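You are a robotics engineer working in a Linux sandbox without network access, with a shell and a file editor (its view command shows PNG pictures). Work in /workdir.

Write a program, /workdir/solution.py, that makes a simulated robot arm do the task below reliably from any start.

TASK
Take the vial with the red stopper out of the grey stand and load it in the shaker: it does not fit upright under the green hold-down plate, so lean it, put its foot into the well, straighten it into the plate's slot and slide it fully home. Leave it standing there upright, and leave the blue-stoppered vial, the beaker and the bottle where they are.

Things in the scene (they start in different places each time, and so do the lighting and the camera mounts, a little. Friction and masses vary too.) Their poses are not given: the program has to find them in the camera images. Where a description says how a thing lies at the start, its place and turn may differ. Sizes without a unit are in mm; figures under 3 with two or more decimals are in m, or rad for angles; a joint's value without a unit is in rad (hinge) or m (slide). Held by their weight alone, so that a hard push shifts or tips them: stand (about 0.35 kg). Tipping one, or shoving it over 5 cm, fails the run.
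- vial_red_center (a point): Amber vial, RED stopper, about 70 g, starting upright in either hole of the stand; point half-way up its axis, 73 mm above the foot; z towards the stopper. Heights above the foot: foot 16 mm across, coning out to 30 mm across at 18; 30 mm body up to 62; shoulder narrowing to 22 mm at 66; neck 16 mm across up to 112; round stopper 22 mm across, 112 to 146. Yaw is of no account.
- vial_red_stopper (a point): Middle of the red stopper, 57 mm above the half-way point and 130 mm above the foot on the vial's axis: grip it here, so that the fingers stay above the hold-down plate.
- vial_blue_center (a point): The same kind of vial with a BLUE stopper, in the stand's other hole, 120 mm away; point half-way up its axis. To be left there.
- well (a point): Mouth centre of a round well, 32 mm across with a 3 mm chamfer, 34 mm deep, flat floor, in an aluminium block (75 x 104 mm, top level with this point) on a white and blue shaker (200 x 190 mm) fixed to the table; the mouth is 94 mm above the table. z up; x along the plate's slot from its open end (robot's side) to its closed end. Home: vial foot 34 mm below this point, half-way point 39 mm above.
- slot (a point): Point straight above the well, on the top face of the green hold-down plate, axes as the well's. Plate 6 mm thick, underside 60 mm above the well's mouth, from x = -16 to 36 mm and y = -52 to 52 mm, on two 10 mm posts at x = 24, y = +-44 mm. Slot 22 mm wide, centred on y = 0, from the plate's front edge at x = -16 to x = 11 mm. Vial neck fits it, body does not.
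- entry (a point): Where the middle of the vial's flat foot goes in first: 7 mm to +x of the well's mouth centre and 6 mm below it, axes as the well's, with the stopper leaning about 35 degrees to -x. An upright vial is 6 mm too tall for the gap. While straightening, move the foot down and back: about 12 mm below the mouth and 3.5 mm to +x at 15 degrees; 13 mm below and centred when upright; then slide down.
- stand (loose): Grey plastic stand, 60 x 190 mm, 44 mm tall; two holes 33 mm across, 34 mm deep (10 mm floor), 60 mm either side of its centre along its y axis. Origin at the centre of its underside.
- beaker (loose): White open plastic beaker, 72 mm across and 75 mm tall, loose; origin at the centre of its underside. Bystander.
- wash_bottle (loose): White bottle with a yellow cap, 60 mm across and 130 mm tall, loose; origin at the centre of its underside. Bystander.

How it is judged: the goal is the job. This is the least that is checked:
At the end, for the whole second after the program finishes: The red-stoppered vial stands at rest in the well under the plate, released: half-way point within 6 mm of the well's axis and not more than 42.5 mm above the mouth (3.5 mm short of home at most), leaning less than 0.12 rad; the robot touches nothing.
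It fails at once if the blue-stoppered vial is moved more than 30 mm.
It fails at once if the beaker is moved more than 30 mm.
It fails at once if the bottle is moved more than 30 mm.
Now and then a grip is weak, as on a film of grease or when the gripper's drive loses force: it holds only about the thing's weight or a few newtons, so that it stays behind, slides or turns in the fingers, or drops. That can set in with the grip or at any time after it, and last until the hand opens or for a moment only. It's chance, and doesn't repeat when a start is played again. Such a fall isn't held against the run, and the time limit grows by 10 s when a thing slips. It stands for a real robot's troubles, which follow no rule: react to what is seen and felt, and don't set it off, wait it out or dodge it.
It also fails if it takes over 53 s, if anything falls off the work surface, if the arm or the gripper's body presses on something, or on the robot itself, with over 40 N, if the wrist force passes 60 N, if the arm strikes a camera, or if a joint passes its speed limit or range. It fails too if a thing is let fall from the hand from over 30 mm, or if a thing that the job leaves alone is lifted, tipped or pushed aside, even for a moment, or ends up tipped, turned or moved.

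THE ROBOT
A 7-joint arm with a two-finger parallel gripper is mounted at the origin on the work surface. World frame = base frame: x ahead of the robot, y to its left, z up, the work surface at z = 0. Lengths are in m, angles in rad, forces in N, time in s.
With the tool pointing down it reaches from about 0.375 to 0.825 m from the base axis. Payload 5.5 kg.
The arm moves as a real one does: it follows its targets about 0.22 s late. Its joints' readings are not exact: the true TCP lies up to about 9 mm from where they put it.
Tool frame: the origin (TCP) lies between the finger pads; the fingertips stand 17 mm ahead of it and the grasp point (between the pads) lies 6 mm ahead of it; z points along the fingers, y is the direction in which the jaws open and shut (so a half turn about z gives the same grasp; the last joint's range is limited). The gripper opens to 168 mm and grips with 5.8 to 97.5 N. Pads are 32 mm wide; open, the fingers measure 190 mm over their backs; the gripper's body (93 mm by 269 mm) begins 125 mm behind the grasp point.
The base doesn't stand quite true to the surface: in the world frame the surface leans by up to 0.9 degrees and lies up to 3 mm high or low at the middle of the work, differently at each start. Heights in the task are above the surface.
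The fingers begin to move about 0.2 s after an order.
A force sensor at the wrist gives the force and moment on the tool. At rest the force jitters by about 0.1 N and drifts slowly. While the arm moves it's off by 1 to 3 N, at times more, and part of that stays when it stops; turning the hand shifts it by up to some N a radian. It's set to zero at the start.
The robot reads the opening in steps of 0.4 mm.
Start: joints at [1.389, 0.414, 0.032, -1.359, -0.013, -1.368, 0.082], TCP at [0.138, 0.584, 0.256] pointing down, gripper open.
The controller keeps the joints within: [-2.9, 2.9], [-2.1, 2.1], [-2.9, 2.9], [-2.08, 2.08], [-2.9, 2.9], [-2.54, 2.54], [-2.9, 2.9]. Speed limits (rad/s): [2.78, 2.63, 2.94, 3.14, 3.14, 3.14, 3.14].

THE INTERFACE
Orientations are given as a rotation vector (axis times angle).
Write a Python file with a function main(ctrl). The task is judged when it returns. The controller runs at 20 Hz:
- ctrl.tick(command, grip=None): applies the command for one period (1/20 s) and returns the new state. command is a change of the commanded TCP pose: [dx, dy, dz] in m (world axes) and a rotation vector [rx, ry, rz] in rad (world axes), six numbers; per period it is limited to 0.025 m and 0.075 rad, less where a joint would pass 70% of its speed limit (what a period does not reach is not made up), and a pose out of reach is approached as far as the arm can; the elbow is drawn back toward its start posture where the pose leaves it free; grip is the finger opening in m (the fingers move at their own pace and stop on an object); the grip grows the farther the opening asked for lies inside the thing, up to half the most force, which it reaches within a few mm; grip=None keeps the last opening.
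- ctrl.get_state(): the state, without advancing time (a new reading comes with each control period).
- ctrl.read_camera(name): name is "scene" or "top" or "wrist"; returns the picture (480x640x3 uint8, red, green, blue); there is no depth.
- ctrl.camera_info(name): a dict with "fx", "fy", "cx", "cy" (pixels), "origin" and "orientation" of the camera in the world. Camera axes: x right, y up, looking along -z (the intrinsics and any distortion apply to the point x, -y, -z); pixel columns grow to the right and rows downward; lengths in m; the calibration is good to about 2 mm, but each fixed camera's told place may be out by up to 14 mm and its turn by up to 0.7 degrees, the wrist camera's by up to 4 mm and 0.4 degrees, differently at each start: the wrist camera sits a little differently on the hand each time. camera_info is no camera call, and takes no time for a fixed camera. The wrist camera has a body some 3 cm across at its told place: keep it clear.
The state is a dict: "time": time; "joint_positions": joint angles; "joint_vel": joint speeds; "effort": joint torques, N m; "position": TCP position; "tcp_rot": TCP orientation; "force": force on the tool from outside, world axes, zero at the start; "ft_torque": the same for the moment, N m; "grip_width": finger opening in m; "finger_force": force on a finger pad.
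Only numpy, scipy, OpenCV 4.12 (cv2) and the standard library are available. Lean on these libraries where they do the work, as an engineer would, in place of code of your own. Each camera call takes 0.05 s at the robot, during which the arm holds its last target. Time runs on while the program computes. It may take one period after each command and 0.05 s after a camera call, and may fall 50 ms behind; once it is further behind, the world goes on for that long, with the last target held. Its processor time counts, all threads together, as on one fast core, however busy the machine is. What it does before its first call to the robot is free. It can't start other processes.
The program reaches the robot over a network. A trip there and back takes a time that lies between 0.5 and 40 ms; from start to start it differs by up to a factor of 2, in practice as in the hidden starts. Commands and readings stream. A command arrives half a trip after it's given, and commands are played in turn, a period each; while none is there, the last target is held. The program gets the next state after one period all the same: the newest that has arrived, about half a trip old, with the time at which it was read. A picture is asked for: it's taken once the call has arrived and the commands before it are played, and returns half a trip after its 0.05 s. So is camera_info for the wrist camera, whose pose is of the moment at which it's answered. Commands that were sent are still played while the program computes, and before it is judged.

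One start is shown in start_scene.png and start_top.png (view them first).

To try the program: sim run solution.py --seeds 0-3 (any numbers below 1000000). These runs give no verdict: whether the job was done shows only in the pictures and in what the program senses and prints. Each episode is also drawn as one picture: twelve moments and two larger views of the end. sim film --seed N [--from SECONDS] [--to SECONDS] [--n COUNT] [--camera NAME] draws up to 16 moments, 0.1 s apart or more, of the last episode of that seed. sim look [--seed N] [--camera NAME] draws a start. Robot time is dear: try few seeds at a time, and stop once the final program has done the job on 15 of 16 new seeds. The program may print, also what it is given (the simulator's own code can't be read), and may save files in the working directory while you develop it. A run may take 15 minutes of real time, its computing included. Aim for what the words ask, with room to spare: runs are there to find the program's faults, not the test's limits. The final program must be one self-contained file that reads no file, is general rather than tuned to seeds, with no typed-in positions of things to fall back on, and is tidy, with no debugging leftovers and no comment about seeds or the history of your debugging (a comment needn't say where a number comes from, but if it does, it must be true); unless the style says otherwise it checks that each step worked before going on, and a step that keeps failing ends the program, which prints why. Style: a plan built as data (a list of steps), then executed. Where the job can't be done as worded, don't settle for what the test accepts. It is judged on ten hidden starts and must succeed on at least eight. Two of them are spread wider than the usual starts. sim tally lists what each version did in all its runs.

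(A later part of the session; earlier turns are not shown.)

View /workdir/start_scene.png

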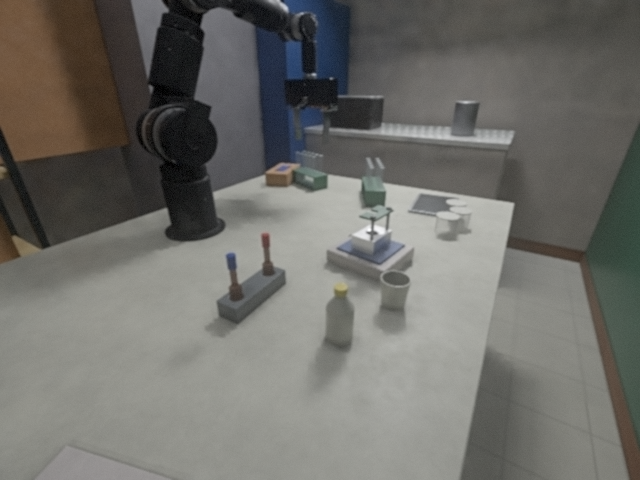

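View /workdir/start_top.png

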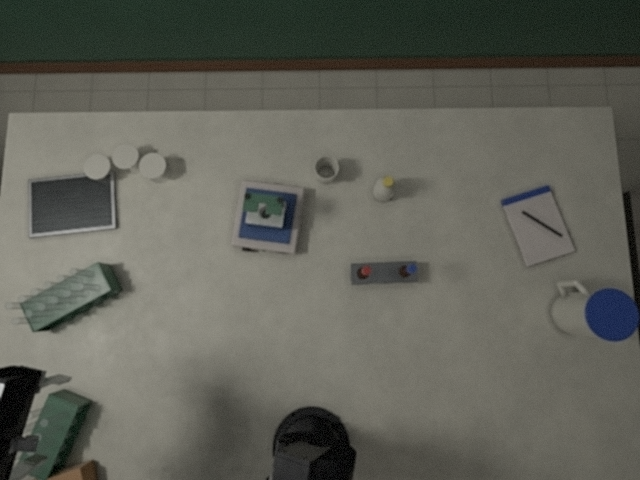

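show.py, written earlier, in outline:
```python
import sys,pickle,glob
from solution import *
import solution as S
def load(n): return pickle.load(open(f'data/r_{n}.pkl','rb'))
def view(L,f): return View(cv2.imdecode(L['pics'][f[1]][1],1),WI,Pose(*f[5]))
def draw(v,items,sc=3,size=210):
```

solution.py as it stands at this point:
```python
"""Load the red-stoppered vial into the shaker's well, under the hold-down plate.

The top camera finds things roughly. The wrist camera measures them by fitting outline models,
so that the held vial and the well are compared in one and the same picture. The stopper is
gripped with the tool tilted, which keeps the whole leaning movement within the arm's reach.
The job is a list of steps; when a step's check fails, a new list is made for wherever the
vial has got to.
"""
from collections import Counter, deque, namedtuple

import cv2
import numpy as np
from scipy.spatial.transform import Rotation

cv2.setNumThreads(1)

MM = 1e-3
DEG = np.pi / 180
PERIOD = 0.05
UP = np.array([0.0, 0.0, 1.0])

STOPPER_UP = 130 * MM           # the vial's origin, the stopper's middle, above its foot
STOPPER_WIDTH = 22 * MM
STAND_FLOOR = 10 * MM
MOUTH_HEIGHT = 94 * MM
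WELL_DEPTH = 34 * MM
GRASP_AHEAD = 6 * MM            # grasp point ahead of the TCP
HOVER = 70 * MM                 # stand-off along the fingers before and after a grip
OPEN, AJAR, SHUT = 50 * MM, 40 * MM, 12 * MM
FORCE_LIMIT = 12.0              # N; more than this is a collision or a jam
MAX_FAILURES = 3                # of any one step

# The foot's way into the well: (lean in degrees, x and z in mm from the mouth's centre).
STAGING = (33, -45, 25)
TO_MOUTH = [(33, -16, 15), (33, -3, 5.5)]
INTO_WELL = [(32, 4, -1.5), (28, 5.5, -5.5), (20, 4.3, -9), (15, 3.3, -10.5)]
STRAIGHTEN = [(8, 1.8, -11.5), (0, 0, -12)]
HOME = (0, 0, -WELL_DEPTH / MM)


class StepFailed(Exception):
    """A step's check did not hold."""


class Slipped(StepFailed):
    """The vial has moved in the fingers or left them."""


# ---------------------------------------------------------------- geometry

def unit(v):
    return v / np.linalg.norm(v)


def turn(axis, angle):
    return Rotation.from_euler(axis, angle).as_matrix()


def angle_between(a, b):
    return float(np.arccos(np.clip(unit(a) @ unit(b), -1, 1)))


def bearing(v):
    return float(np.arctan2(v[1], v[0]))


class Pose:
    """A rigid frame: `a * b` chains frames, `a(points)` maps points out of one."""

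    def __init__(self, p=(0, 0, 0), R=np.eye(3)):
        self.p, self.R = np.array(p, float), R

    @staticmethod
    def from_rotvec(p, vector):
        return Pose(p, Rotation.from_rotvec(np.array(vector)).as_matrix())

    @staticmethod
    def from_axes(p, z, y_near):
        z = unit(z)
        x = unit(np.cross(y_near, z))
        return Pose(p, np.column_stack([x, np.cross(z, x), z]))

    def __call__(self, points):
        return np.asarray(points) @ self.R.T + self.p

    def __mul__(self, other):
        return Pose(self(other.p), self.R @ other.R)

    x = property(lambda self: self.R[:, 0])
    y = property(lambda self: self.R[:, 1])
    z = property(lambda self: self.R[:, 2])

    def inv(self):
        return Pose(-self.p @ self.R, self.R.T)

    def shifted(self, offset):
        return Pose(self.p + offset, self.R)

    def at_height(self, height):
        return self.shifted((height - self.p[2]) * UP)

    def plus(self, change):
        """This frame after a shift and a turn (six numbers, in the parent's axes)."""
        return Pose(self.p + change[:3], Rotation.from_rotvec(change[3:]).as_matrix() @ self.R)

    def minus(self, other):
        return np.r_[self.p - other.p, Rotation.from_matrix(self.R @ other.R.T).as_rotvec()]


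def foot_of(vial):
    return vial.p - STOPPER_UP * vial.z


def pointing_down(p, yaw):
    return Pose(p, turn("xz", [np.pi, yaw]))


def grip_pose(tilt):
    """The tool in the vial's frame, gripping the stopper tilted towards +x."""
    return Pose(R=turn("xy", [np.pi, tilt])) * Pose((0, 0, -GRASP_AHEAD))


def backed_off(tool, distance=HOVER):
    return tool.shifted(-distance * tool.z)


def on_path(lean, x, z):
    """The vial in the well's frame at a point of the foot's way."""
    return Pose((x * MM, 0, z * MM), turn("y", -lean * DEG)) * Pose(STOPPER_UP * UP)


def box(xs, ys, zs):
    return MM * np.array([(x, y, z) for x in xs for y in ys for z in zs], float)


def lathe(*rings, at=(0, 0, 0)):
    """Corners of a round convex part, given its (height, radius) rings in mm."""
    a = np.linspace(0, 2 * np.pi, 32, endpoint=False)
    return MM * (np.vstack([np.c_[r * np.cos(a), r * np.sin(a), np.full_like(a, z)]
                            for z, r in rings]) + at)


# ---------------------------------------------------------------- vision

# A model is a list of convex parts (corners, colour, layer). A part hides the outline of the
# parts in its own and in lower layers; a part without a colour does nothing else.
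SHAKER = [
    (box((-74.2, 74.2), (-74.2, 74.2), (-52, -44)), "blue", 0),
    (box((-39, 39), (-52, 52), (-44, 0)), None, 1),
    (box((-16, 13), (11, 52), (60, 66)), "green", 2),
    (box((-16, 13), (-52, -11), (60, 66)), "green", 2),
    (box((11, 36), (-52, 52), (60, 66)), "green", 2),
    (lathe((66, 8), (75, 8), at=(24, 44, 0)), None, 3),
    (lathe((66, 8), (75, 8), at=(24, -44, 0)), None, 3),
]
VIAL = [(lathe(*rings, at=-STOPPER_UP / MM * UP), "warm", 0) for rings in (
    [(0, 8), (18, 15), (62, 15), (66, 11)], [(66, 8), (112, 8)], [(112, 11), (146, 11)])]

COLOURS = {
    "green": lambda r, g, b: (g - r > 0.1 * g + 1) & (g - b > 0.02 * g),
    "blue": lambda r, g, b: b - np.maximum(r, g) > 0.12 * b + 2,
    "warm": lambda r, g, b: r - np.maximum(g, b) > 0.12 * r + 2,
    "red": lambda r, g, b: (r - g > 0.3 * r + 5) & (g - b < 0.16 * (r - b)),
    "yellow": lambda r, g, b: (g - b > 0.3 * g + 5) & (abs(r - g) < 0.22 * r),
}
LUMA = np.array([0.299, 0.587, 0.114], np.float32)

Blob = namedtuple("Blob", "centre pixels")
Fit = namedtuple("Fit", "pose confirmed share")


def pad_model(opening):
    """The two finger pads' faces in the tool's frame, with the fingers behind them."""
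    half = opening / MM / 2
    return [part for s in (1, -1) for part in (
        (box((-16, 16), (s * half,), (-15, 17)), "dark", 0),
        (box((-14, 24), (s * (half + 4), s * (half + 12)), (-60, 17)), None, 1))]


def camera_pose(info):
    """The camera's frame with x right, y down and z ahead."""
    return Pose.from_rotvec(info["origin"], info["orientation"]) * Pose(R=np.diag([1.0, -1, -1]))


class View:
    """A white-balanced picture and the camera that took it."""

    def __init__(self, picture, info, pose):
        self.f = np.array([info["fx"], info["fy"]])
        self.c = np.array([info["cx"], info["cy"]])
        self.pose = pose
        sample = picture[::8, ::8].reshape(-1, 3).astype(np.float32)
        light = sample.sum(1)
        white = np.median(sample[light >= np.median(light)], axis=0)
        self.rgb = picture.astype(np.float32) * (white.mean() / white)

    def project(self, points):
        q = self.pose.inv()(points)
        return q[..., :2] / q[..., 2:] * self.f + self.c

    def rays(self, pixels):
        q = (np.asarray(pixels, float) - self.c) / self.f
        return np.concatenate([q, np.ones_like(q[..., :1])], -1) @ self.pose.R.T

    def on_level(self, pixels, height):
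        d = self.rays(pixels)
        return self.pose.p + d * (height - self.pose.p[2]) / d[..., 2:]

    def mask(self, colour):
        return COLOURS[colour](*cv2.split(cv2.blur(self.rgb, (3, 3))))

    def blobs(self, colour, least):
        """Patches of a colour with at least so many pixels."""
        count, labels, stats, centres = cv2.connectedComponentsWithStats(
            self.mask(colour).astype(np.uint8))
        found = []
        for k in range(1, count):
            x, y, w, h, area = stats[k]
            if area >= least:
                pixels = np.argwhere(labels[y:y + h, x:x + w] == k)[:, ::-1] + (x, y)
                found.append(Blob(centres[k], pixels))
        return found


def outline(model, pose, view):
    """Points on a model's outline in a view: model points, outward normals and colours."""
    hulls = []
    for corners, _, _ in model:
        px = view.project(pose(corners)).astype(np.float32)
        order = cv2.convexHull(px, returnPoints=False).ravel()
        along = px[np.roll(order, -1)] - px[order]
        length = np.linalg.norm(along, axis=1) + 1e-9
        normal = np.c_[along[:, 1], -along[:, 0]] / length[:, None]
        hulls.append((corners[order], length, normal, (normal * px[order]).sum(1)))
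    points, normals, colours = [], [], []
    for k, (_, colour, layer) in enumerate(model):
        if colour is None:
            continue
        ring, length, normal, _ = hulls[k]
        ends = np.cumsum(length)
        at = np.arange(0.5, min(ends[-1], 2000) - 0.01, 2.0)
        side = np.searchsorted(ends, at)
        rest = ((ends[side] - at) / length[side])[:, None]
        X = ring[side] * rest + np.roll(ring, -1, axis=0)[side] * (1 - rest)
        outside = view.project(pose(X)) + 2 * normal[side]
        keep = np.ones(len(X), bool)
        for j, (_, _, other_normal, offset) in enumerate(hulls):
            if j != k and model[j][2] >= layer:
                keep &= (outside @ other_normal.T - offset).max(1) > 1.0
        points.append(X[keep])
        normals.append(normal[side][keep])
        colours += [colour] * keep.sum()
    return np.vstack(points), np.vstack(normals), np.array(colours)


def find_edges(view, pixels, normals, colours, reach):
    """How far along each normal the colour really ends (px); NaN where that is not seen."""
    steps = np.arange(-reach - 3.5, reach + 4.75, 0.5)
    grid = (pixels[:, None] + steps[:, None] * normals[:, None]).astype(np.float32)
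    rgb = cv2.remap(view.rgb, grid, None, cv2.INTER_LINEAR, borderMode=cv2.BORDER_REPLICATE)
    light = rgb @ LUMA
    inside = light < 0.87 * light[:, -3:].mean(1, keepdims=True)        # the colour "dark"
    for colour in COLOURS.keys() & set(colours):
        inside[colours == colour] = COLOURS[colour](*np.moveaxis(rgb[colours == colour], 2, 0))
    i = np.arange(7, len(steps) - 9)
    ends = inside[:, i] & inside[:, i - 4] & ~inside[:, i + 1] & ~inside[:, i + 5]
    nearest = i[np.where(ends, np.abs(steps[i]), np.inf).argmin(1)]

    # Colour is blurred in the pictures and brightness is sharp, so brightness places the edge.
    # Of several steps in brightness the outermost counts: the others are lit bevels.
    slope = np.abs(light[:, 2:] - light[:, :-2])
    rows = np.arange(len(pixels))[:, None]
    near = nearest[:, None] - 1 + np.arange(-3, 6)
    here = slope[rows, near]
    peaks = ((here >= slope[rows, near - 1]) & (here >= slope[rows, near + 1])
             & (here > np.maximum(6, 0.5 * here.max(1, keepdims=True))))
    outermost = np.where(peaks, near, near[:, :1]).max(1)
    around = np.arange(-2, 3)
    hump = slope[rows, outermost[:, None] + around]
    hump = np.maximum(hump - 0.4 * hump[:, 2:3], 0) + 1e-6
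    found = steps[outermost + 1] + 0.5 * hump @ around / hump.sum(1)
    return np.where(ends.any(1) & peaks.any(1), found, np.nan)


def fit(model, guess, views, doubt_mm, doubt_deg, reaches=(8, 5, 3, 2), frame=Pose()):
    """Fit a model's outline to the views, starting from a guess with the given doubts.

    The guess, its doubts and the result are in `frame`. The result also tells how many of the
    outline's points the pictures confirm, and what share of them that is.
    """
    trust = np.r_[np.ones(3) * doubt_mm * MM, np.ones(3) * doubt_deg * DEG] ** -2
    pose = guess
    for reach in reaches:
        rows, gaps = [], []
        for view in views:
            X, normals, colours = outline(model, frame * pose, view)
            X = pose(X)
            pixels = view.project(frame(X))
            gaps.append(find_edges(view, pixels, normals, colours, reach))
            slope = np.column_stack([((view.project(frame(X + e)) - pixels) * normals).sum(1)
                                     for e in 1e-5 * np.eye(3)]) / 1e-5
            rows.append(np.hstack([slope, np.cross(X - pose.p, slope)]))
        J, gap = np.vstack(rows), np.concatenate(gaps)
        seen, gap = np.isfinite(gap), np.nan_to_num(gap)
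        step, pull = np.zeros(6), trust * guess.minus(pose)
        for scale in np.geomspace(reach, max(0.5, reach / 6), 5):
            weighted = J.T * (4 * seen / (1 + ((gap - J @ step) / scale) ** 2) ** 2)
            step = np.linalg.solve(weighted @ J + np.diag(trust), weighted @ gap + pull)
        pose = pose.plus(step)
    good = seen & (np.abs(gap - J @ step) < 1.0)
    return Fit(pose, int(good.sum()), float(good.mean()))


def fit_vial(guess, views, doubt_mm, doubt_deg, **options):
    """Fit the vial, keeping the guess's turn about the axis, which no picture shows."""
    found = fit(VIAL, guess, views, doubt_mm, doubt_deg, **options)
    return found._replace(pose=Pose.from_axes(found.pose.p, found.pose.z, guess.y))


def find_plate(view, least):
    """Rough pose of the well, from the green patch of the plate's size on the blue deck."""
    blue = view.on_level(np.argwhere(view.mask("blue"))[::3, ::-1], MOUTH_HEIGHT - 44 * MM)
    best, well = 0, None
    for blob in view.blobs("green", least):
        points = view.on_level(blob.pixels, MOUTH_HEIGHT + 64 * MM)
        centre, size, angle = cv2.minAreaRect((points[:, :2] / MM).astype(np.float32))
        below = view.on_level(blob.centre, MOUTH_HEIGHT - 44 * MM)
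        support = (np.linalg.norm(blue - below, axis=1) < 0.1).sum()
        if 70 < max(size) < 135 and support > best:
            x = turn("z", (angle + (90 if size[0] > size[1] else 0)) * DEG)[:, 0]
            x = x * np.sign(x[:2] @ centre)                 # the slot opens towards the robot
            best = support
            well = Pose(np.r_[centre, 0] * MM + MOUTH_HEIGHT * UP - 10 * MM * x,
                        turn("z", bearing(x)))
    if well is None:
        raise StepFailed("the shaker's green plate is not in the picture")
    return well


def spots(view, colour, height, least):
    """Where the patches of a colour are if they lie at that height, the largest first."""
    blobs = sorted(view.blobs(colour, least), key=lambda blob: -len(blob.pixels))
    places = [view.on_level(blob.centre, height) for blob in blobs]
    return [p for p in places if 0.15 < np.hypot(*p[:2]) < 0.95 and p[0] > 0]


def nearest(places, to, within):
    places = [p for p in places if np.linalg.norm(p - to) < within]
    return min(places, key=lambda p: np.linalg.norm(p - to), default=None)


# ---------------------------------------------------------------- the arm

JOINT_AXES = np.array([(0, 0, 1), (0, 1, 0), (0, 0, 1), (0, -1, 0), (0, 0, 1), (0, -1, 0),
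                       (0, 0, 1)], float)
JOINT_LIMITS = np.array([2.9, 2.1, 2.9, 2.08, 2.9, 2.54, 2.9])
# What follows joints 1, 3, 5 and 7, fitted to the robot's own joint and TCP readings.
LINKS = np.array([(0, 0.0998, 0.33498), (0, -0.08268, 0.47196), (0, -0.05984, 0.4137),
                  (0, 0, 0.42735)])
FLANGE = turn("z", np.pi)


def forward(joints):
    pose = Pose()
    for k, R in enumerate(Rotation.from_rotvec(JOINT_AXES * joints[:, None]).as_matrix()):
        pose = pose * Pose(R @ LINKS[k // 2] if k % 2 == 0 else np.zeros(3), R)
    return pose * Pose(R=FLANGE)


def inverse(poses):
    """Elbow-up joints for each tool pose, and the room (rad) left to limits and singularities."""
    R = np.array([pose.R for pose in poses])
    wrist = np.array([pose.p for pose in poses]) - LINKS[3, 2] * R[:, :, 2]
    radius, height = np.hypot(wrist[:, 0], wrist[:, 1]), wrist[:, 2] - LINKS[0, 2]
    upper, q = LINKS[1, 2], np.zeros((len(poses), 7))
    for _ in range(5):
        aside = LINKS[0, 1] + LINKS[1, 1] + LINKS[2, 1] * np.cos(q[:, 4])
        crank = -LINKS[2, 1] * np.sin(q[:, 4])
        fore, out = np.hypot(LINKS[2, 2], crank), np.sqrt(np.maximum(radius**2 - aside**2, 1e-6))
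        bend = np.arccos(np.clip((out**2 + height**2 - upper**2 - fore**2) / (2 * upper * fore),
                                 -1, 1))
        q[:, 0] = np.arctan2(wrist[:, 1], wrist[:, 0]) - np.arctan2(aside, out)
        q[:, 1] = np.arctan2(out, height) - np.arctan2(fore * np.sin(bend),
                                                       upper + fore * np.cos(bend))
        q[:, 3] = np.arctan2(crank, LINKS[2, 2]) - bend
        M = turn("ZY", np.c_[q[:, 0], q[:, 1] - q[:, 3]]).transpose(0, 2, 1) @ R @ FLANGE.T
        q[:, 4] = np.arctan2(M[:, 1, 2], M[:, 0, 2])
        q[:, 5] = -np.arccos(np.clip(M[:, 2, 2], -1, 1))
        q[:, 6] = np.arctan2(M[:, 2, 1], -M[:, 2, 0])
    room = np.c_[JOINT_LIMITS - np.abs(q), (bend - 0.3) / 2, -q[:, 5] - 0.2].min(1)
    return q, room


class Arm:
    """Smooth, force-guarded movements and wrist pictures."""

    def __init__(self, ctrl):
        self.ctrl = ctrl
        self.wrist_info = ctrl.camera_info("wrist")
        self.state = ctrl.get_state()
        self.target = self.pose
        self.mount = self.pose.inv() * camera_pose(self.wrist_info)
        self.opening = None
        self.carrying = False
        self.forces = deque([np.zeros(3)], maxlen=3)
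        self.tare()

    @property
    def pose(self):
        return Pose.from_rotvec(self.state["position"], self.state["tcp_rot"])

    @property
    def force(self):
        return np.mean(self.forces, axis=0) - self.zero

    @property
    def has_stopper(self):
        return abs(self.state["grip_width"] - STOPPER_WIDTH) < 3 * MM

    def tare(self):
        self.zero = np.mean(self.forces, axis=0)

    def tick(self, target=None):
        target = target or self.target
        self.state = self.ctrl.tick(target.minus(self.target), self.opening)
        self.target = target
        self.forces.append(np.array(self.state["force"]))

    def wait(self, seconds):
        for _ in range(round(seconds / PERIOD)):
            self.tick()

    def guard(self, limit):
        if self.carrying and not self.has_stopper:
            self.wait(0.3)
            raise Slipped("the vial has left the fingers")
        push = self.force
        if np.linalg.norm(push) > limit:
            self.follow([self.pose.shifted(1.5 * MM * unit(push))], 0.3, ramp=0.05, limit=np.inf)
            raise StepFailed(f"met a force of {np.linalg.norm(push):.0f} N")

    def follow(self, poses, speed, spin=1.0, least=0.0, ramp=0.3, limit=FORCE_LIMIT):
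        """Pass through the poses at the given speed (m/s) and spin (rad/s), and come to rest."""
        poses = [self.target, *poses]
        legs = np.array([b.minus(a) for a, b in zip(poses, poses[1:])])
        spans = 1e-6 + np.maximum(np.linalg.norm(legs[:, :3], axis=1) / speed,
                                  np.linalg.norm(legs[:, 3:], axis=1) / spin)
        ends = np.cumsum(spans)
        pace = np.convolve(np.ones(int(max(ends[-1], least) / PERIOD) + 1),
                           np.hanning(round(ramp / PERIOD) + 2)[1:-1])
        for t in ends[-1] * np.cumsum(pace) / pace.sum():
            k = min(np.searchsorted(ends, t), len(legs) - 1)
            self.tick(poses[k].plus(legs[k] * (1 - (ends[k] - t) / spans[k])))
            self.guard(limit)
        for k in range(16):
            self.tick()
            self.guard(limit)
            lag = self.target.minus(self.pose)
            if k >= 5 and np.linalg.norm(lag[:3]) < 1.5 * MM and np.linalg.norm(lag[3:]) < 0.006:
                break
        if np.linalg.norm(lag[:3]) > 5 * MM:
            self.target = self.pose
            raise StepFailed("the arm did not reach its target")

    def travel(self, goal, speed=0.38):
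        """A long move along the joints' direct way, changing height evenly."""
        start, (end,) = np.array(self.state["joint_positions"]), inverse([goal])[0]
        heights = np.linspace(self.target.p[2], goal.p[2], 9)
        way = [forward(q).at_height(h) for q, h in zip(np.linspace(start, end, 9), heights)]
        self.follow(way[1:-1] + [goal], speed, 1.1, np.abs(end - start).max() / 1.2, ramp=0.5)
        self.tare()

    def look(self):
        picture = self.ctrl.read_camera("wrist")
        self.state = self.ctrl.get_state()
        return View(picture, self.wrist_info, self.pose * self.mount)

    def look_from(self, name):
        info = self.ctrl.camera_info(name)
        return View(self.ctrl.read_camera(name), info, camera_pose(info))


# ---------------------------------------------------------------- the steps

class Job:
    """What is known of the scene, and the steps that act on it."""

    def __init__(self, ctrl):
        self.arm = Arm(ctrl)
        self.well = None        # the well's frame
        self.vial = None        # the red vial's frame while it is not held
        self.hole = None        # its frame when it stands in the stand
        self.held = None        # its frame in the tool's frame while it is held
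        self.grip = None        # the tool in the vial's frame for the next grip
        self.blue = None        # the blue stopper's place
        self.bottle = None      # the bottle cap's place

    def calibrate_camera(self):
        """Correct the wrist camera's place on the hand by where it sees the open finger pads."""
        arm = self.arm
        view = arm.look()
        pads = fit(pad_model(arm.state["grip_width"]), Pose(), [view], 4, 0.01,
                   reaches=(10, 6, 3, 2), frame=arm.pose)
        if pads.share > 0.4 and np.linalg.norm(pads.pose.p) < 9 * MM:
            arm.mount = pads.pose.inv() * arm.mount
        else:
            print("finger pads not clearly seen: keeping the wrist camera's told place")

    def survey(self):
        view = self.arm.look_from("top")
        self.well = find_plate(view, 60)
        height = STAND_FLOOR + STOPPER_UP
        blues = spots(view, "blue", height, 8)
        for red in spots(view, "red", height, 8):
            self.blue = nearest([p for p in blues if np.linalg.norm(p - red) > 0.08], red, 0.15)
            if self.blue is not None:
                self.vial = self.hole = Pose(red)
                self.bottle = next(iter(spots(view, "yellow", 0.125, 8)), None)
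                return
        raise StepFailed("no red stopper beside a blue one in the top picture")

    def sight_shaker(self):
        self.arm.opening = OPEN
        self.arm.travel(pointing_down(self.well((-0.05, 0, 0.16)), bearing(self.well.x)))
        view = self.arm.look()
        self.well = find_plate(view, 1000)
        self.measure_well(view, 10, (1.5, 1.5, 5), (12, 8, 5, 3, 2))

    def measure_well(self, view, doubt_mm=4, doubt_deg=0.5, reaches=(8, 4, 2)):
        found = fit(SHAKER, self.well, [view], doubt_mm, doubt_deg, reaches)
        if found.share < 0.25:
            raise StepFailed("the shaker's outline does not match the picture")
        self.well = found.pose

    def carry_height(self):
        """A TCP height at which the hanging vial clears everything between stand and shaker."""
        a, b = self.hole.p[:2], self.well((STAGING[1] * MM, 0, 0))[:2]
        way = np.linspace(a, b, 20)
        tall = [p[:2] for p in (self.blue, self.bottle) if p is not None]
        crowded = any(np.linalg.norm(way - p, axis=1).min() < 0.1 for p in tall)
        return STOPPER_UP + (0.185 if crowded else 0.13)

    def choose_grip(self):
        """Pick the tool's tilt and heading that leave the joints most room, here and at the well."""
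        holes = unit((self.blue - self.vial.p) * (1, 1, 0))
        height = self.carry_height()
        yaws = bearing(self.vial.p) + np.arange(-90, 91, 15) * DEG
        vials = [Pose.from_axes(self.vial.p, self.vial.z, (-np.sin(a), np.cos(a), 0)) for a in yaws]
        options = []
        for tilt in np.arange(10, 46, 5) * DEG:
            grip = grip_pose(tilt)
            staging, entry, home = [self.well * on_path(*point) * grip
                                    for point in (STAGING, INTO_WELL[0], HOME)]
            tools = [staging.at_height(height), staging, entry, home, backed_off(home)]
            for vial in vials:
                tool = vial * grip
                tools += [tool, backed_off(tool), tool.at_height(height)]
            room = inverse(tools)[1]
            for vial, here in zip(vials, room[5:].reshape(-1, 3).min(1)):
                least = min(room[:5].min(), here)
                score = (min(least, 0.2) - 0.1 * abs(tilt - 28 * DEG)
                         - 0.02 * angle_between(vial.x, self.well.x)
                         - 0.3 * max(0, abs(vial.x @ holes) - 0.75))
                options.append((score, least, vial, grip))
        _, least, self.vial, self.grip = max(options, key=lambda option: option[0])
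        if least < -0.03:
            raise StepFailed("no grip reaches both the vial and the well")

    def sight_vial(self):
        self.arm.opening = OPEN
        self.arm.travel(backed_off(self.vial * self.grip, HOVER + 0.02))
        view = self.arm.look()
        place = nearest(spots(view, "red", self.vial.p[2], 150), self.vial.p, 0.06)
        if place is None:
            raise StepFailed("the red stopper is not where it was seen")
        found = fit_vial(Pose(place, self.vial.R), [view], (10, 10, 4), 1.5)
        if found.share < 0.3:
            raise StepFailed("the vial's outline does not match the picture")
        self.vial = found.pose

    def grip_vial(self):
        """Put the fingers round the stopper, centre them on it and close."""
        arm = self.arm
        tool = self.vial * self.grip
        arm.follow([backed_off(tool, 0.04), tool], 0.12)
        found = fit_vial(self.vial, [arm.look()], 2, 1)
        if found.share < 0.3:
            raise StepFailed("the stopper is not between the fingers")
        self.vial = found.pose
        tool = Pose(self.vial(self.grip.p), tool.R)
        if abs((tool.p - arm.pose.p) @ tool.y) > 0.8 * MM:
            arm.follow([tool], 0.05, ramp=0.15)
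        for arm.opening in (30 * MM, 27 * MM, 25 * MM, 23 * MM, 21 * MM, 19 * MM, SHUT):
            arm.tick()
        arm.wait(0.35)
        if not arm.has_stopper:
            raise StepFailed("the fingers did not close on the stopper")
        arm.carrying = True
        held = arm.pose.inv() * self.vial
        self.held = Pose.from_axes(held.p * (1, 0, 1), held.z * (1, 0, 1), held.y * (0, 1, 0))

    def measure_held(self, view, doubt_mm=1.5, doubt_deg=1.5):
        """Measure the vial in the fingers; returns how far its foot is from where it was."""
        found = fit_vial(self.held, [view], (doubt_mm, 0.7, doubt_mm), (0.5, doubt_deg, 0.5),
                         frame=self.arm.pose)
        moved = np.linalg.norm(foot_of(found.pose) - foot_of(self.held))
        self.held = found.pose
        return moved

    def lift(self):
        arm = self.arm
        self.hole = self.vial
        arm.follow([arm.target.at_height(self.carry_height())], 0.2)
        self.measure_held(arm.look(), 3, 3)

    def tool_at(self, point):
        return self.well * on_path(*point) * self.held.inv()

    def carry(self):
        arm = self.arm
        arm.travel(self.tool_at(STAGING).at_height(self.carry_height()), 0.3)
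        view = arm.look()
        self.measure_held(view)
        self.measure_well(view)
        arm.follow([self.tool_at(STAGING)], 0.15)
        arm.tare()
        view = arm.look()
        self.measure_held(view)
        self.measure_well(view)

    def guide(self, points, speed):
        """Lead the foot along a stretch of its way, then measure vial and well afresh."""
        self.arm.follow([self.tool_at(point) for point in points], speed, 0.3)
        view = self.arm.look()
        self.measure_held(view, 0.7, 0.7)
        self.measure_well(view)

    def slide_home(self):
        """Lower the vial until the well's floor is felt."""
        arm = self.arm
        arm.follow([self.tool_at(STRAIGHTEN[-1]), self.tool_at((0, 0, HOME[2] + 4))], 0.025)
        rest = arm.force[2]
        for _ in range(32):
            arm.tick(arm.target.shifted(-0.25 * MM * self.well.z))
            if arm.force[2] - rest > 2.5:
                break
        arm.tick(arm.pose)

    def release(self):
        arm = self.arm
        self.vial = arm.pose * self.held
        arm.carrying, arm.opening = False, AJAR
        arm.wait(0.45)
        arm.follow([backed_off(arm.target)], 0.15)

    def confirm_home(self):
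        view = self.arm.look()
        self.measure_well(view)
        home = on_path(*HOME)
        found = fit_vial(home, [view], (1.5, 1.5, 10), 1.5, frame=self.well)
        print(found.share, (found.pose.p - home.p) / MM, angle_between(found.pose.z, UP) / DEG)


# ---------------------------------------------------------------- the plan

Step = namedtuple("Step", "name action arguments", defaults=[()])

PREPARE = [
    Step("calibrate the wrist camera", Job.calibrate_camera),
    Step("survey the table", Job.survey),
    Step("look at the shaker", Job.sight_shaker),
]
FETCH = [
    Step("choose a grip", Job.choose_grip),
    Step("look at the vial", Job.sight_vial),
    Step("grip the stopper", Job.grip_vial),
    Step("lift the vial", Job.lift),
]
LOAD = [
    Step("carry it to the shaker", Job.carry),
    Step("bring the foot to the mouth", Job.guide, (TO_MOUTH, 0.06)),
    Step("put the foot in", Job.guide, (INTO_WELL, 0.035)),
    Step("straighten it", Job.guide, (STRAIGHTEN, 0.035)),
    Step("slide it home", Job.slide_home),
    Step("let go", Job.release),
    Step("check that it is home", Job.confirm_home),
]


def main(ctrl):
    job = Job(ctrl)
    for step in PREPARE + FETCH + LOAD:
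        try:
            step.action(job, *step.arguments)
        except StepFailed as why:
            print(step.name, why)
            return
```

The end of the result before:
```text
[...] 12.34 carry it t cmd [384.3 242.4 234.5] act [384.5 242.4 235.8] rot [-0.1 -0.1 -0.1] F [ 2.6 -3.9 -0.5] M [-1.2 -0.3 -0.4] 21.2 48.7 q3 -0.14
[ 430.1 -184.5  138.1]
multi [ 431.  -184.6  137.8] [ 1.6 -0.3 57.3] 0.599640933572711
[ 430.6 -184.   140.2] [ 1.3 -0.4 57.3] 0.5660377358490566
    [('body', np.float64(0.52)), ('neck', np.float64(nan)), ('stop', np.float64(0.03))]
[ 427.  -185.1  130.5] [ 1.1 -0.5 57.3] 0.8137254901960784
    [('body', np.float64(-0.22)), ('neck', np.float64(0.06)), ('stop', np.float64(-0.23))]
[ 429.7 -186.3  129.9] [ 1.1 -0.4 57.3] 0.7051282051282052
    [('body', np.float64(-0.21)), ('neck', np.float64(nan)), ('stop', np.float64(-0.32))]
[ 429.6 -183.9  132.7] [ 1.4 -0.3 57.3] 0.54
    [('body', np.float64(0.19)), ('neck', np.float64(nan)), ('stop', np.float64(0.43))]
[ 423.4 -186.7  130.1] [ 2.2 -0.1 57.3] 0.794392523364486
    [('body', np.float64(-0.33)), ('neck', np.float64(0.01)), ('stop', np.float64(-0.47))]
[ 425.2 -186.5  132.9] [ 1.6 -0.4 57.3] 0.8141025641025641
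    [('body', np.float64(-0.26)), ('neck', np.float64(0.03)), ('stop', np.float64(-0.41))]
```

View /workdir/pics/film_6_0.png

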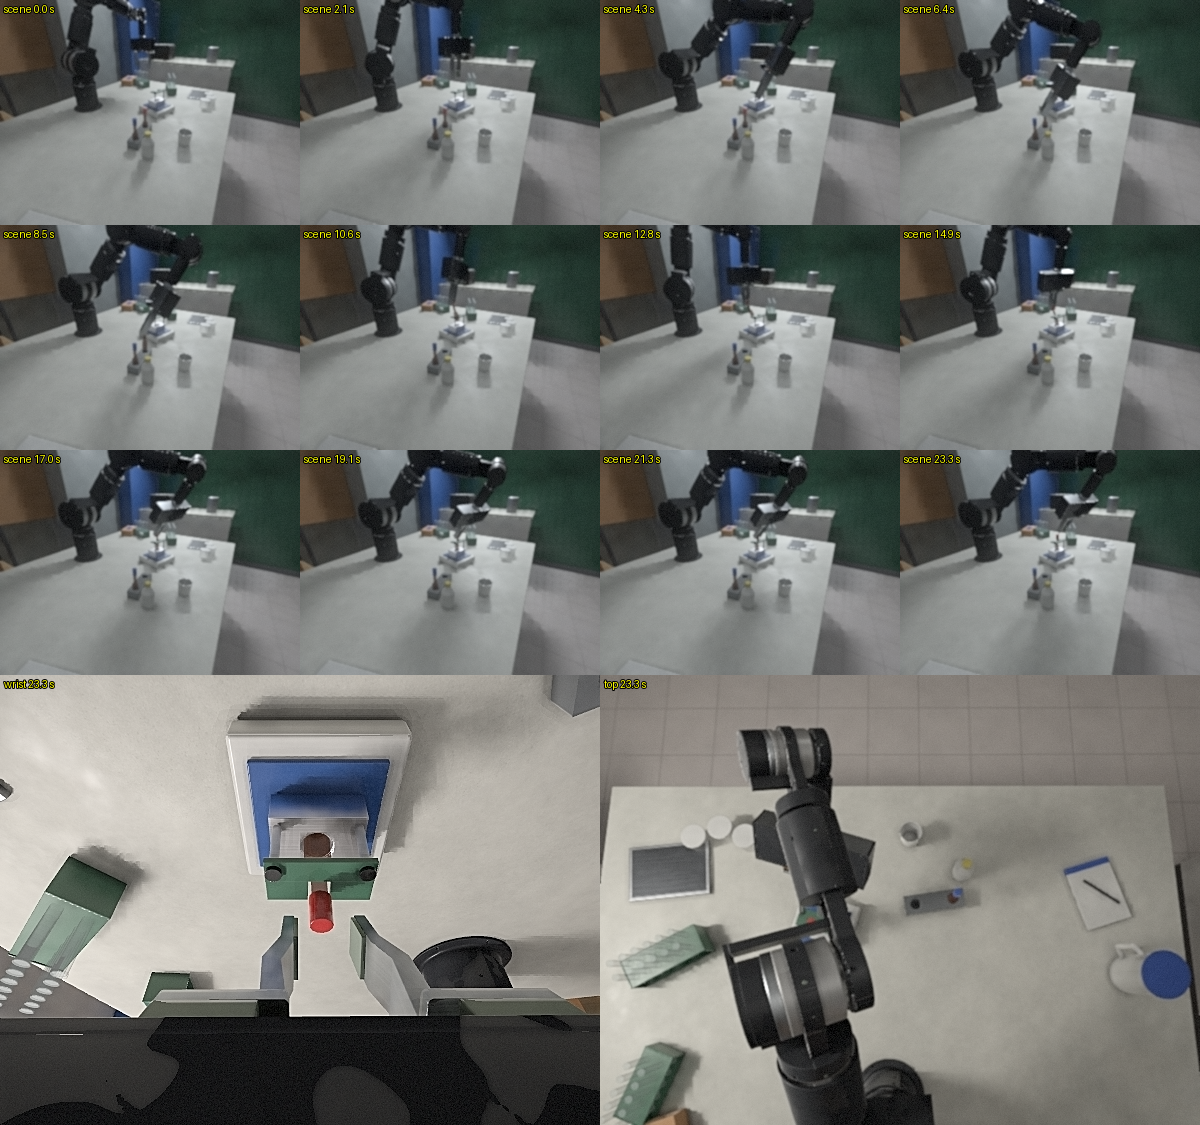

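```bash
cd /workdir; python3 - <<'E'
s=open('solution.py').read()
s=s.replace('"warm": lambda r, g, b: r - np.maximum(g, b) > 0.12 * r + 2,','"warm": lambda r, g, b: r - g > 0.12 * r + 2,           # stopper, or amber over any ground')
s=s.replace('''COLOURS = {''','''HELD_VIAL = VIAL + [(box((-6, 6), (s * 12, s * 20), (-8, 10)), None, 1) for s in (1, -1)]
STAND = [(box((-30, 30), (-35, 155), (-140, -96)), "dark", 0)] + [
    (corners + (0, y, 0), None, 1) for corners, _, _ in VIAL for y in (0, 120 * MM)]

COLOURS = {''')
open('solution.py','w').write(s)
E
cat > t7.py <<'E'
from show import *
o=[]
for n in ('c98d99','b99506','479c62'):
    L=load(n);well=Pose(*[f for f in L['fits'] if f[0]=='shaker'][0][3]);print(n,well.p*1e3,well.z/DEG)
    for f in [f for f in L['fits'] if f[0]=='vial'][:2]:
        v=view(L,f);g=Pose(*f[3]);h=well.p[2]+.046
        red=nearest(spots(v,'red',h,150),g.p,.05);blue=nearest([b for b in spots(v,'blue',h,150)],red,.16)
        st=fit(STAND,Pose.from_axes(red,well.z,blue-red),[v],8,(.7,.7,3),(12,8,5,3,2))
        r=fit_vial(Pose(),[v],(3,3,.1),.3,frame=st.pose)
        S.VIAL0=S.VIAL;B=[(c,'blue' if k==2 else 'warm',0) for k,(c,_,_) in enumerate(VIAL)]
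        b=fit(B,Pose([0,.12,0]),[v],(3,3,.1),.3,frame=st.pose)
        print(st.pose.p*1e3,st.pose.z/DEG,round(st.share,2),'red',r.pose.p*1e3,r.pose.z/DEG,round(r.share,2),'blue',b.pose.p*1e3,round(b.share,2))
        o.append(draw(v,[(STAND,st.pose),(VIAL,st.pose*r.pose)],2,320))
sheet(o)
E
python3 t7.py
```

View /workdir/m.png

```text
c98d99 [495.5 211.1  94.5] [ 0.4 -0.8 57.3]
[584.3 -71.6 154.7] [ 0.2 -0.1 57.3] 0.54 red [-4.9 -1.  -0. ] [-0.5  0.6 57.3] 0.42 blue [ -0.6 112.7  -0. ] 0.32
[582.1 -78.6 148.9] [ 0.2 -0.1 57.3] 0.48 red [-5.  -5.7 -0. ] [-0.3  0.4 57.3] 0.32 blue [  8.  121.8   0. ] 0.3
b99506 [481.3 274.8  90.7] [ 1.7  0.1 57.3]
[ 430.5 -183.9  139.4] [ 1.7  0.1 57.3] 0.7 red [ 1.  -0.3 -0. ] [ 0.1 -0.2 57.3] 0.71 blue [  0.7 119.2  -0. ] 0.63
[ 430.2 -185.2  138.6] [ 1.3 -0.3 57.3] 0.77 red [ 1.7  0.3 -0. ] [ 0.3  0.1 57.3] 0.66 blue [  1.6 119.4  -0. ] 0.55
479c62 [645.2 204.6  91.9] [ 0.7 -0.5 57.3]
Traceback (most recent call last):
  File "/workdir/t7.py", line 8, in <module>
    st=fit(STAND,Pose.from_axes(red,well.z,blue-red),[v],8,(.7,.7,3),(12,8,5,3,2))
                                           ~~~~^~~~
TypeError: unsupported operand type(s) for -: 'NoneType' and 'float'
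```

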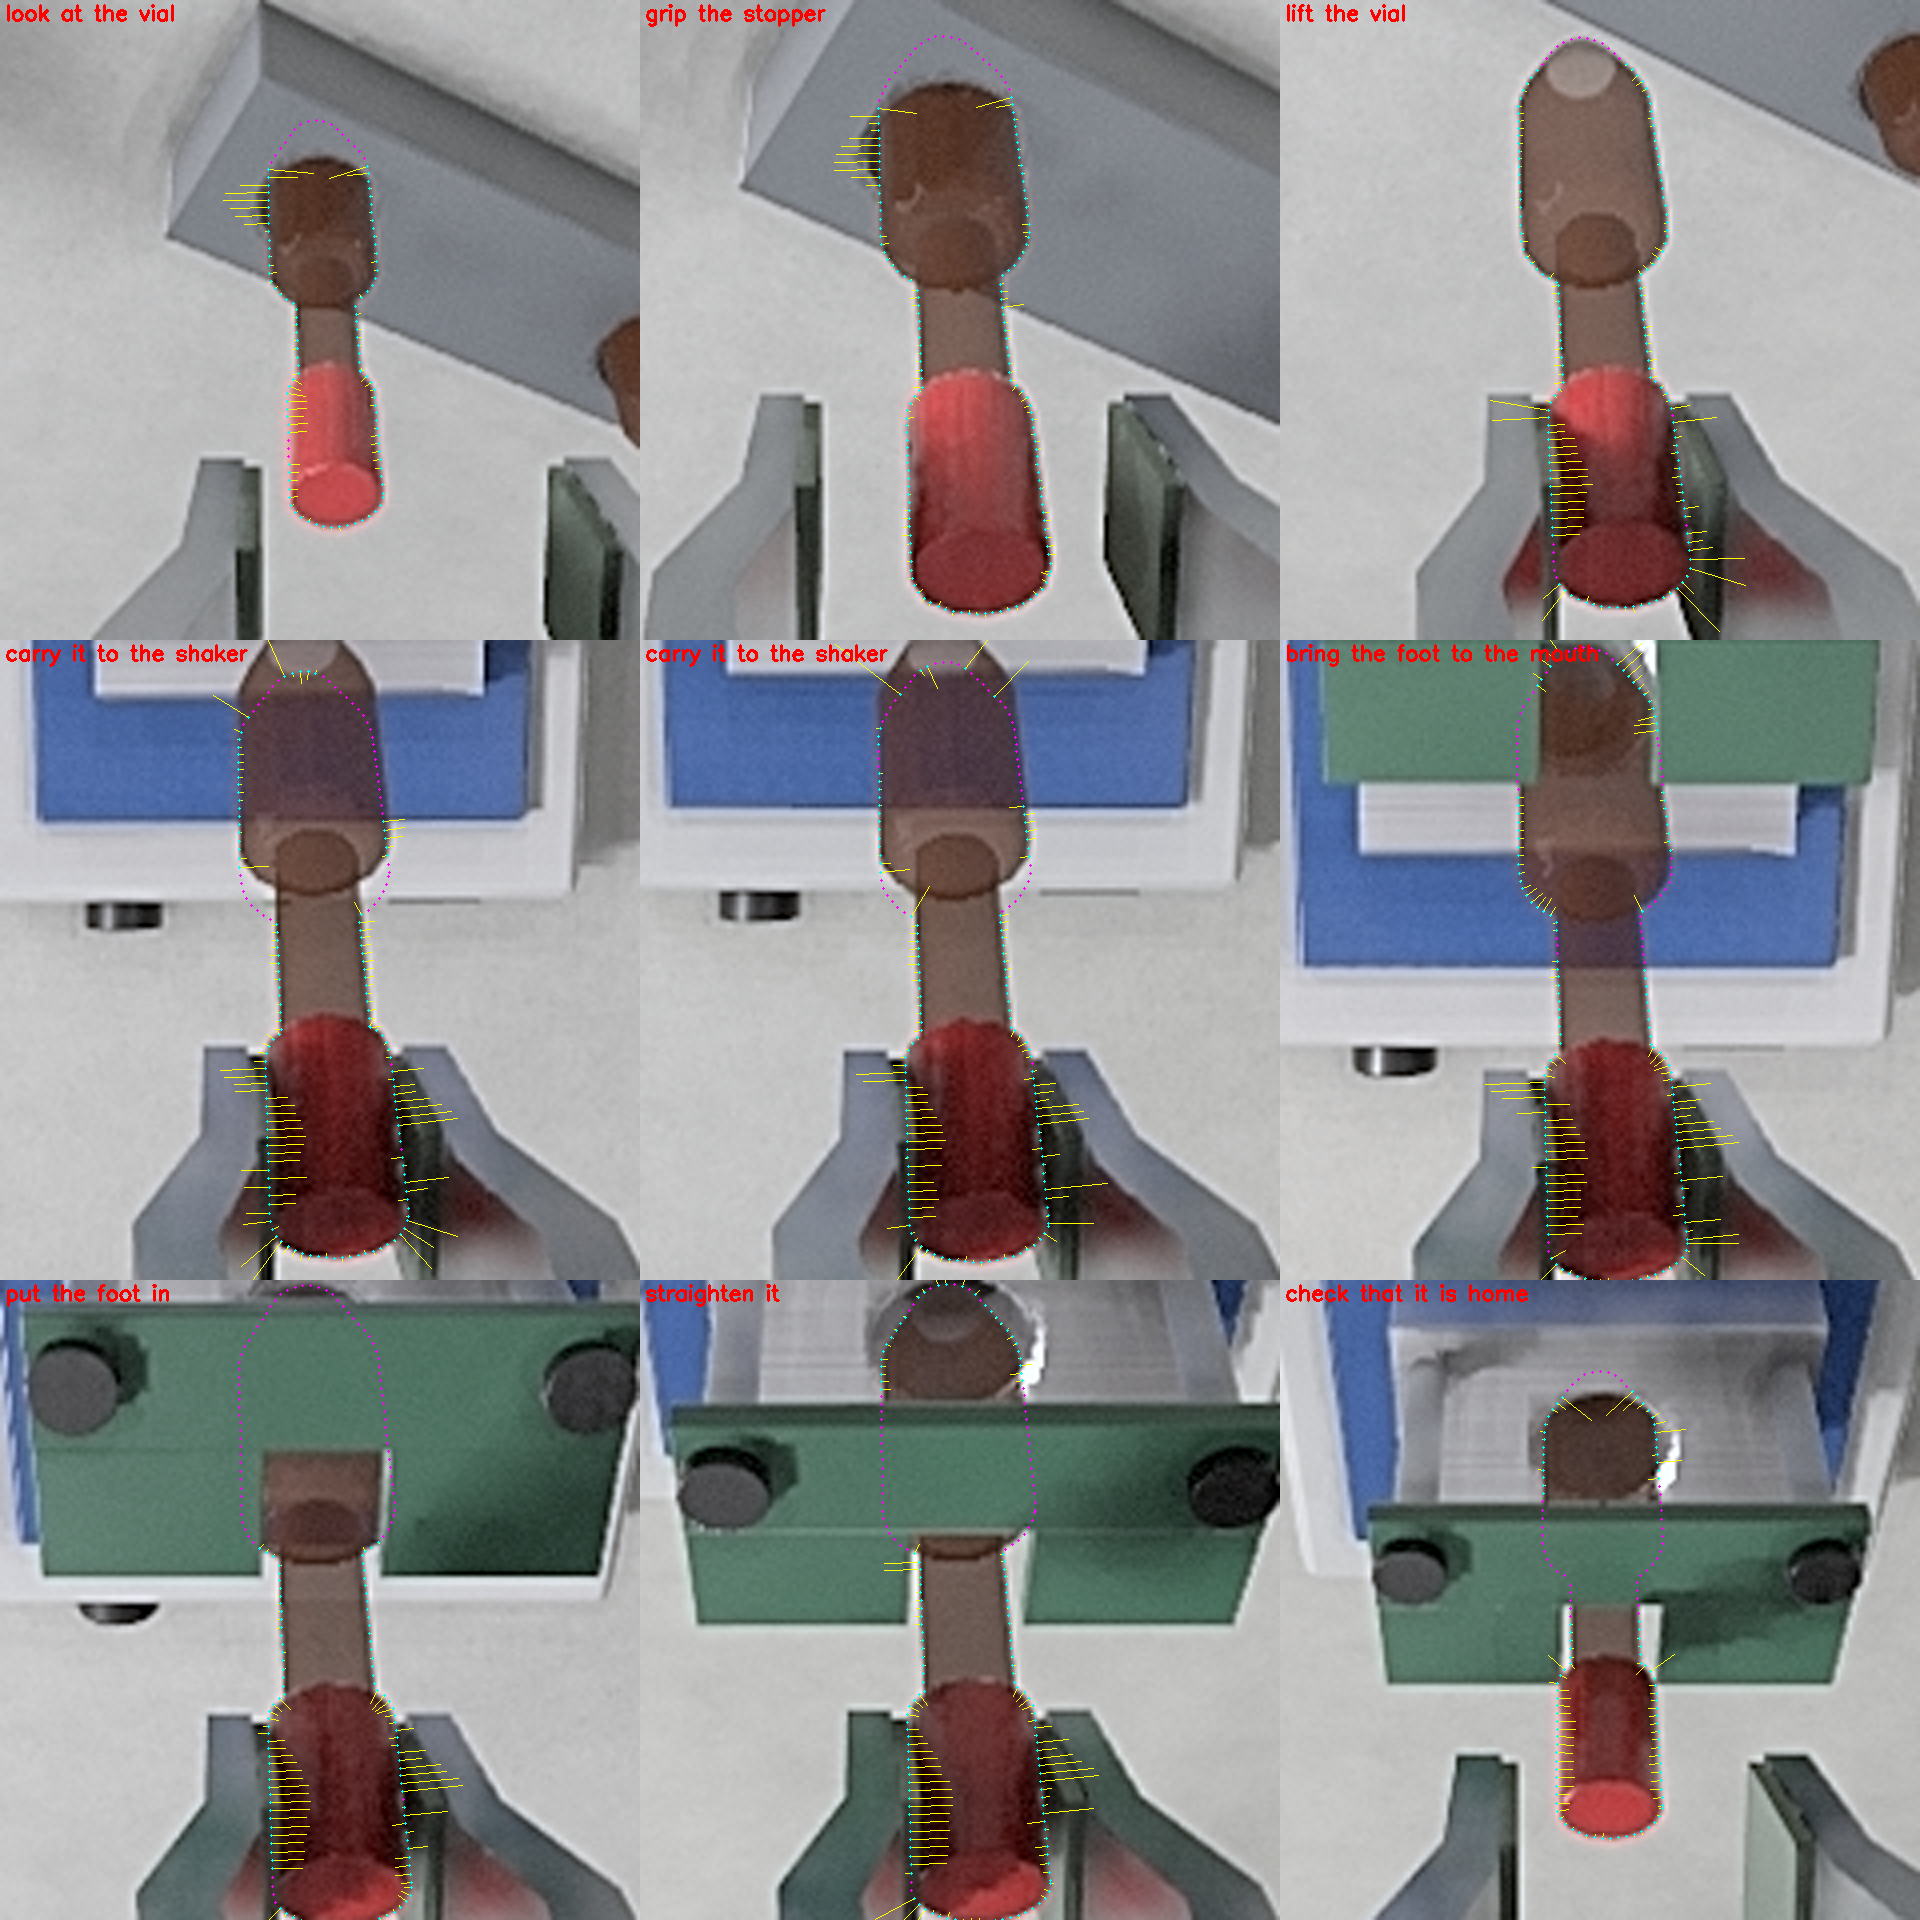

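```bash
cd /workdir; python3 - <<'E'
from show import *
o=[]
for k in (0,1):
  for n in ('c98d99','b99506','479c62'):
    L=load(n);f=[f for f in L['fits'] if f[0]=='vial'][k];v=view(L,f);im=np.clip(v.rgb[...,::-1],0,255).astype(np.uint8)
    for b in v.blobs('blue',150): cv2.circle(im,tuple(b.centre.astype(int).tolist()),3,(0,255,255),-1);print(n,len(b.pixels),b.centre)
    o.append(im)
sheet(o)
E
```

View /workdir/m.png

```text
c98d99 11754 [59.  89.1]
c98d99 233 [424.8 276.2]
c98d99 653 [618.4 284.8]
b99506 937 [220.6 236.3]
c98d99 7062 [27.1 76.2]
c98d99 778 [479.8 318.4]
b99506 2097 [153.9 273.8]
479c62 250 [478.2 328. ]
```

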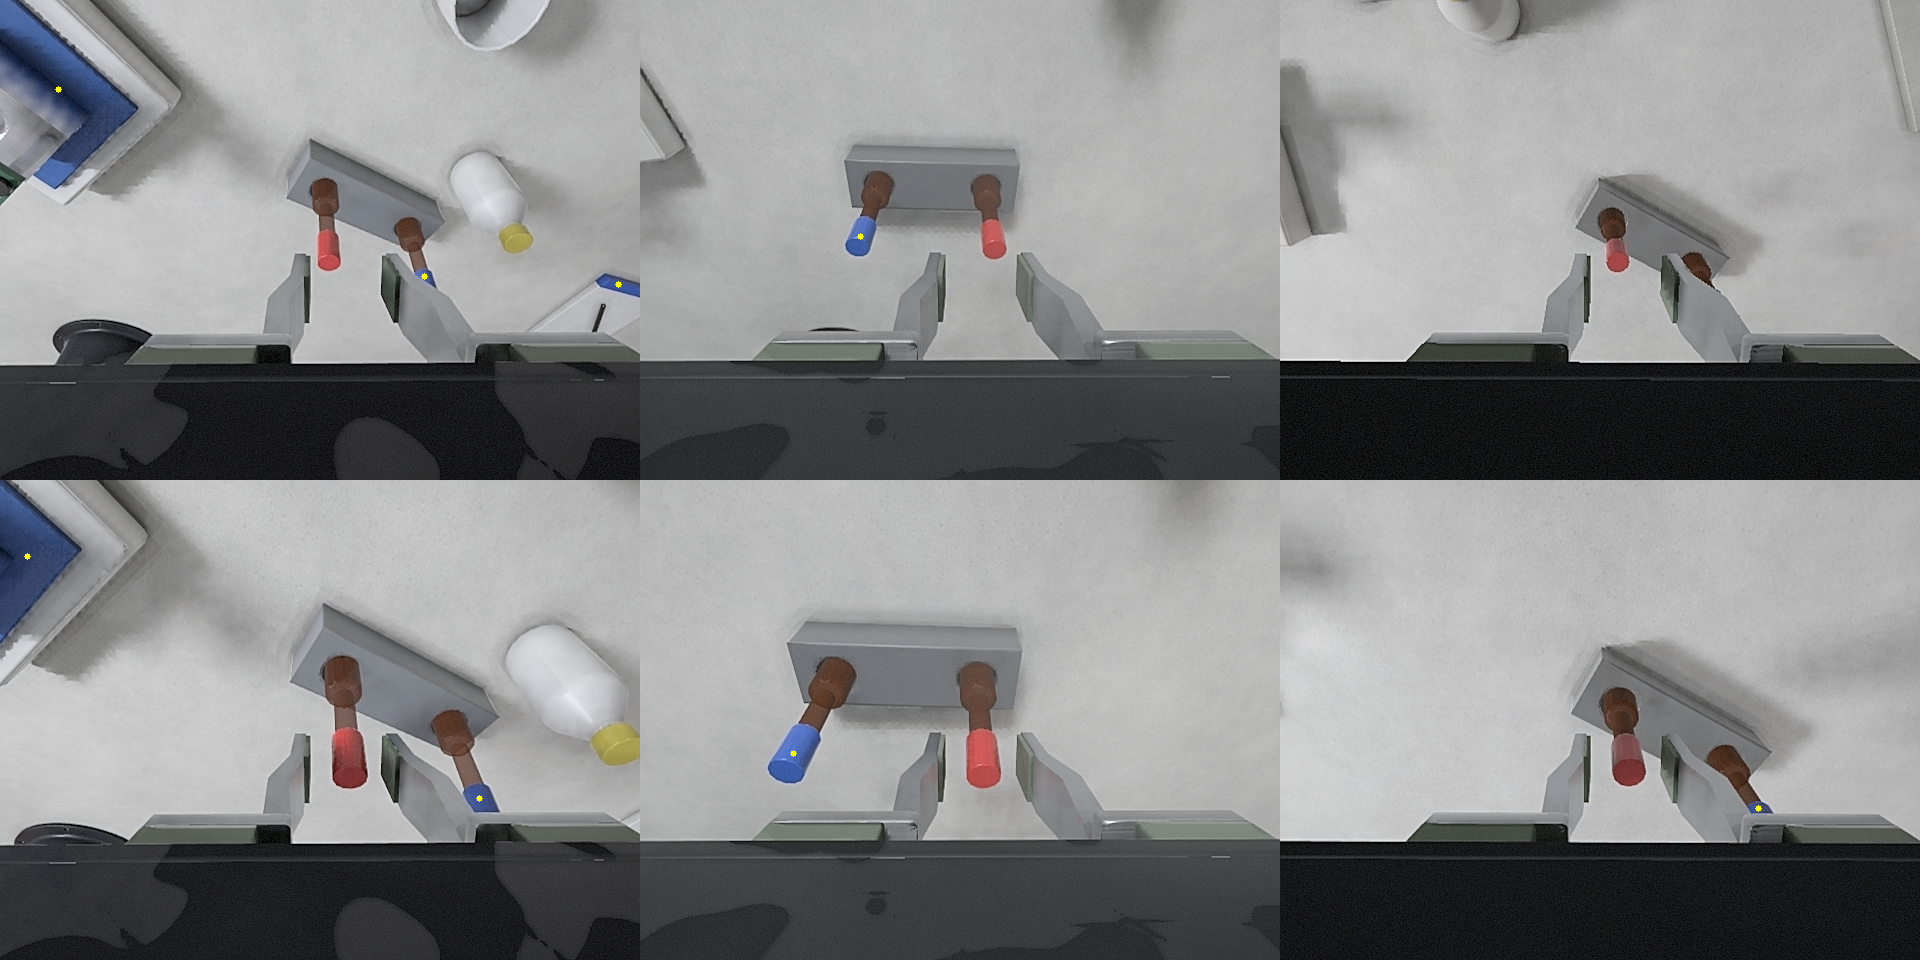

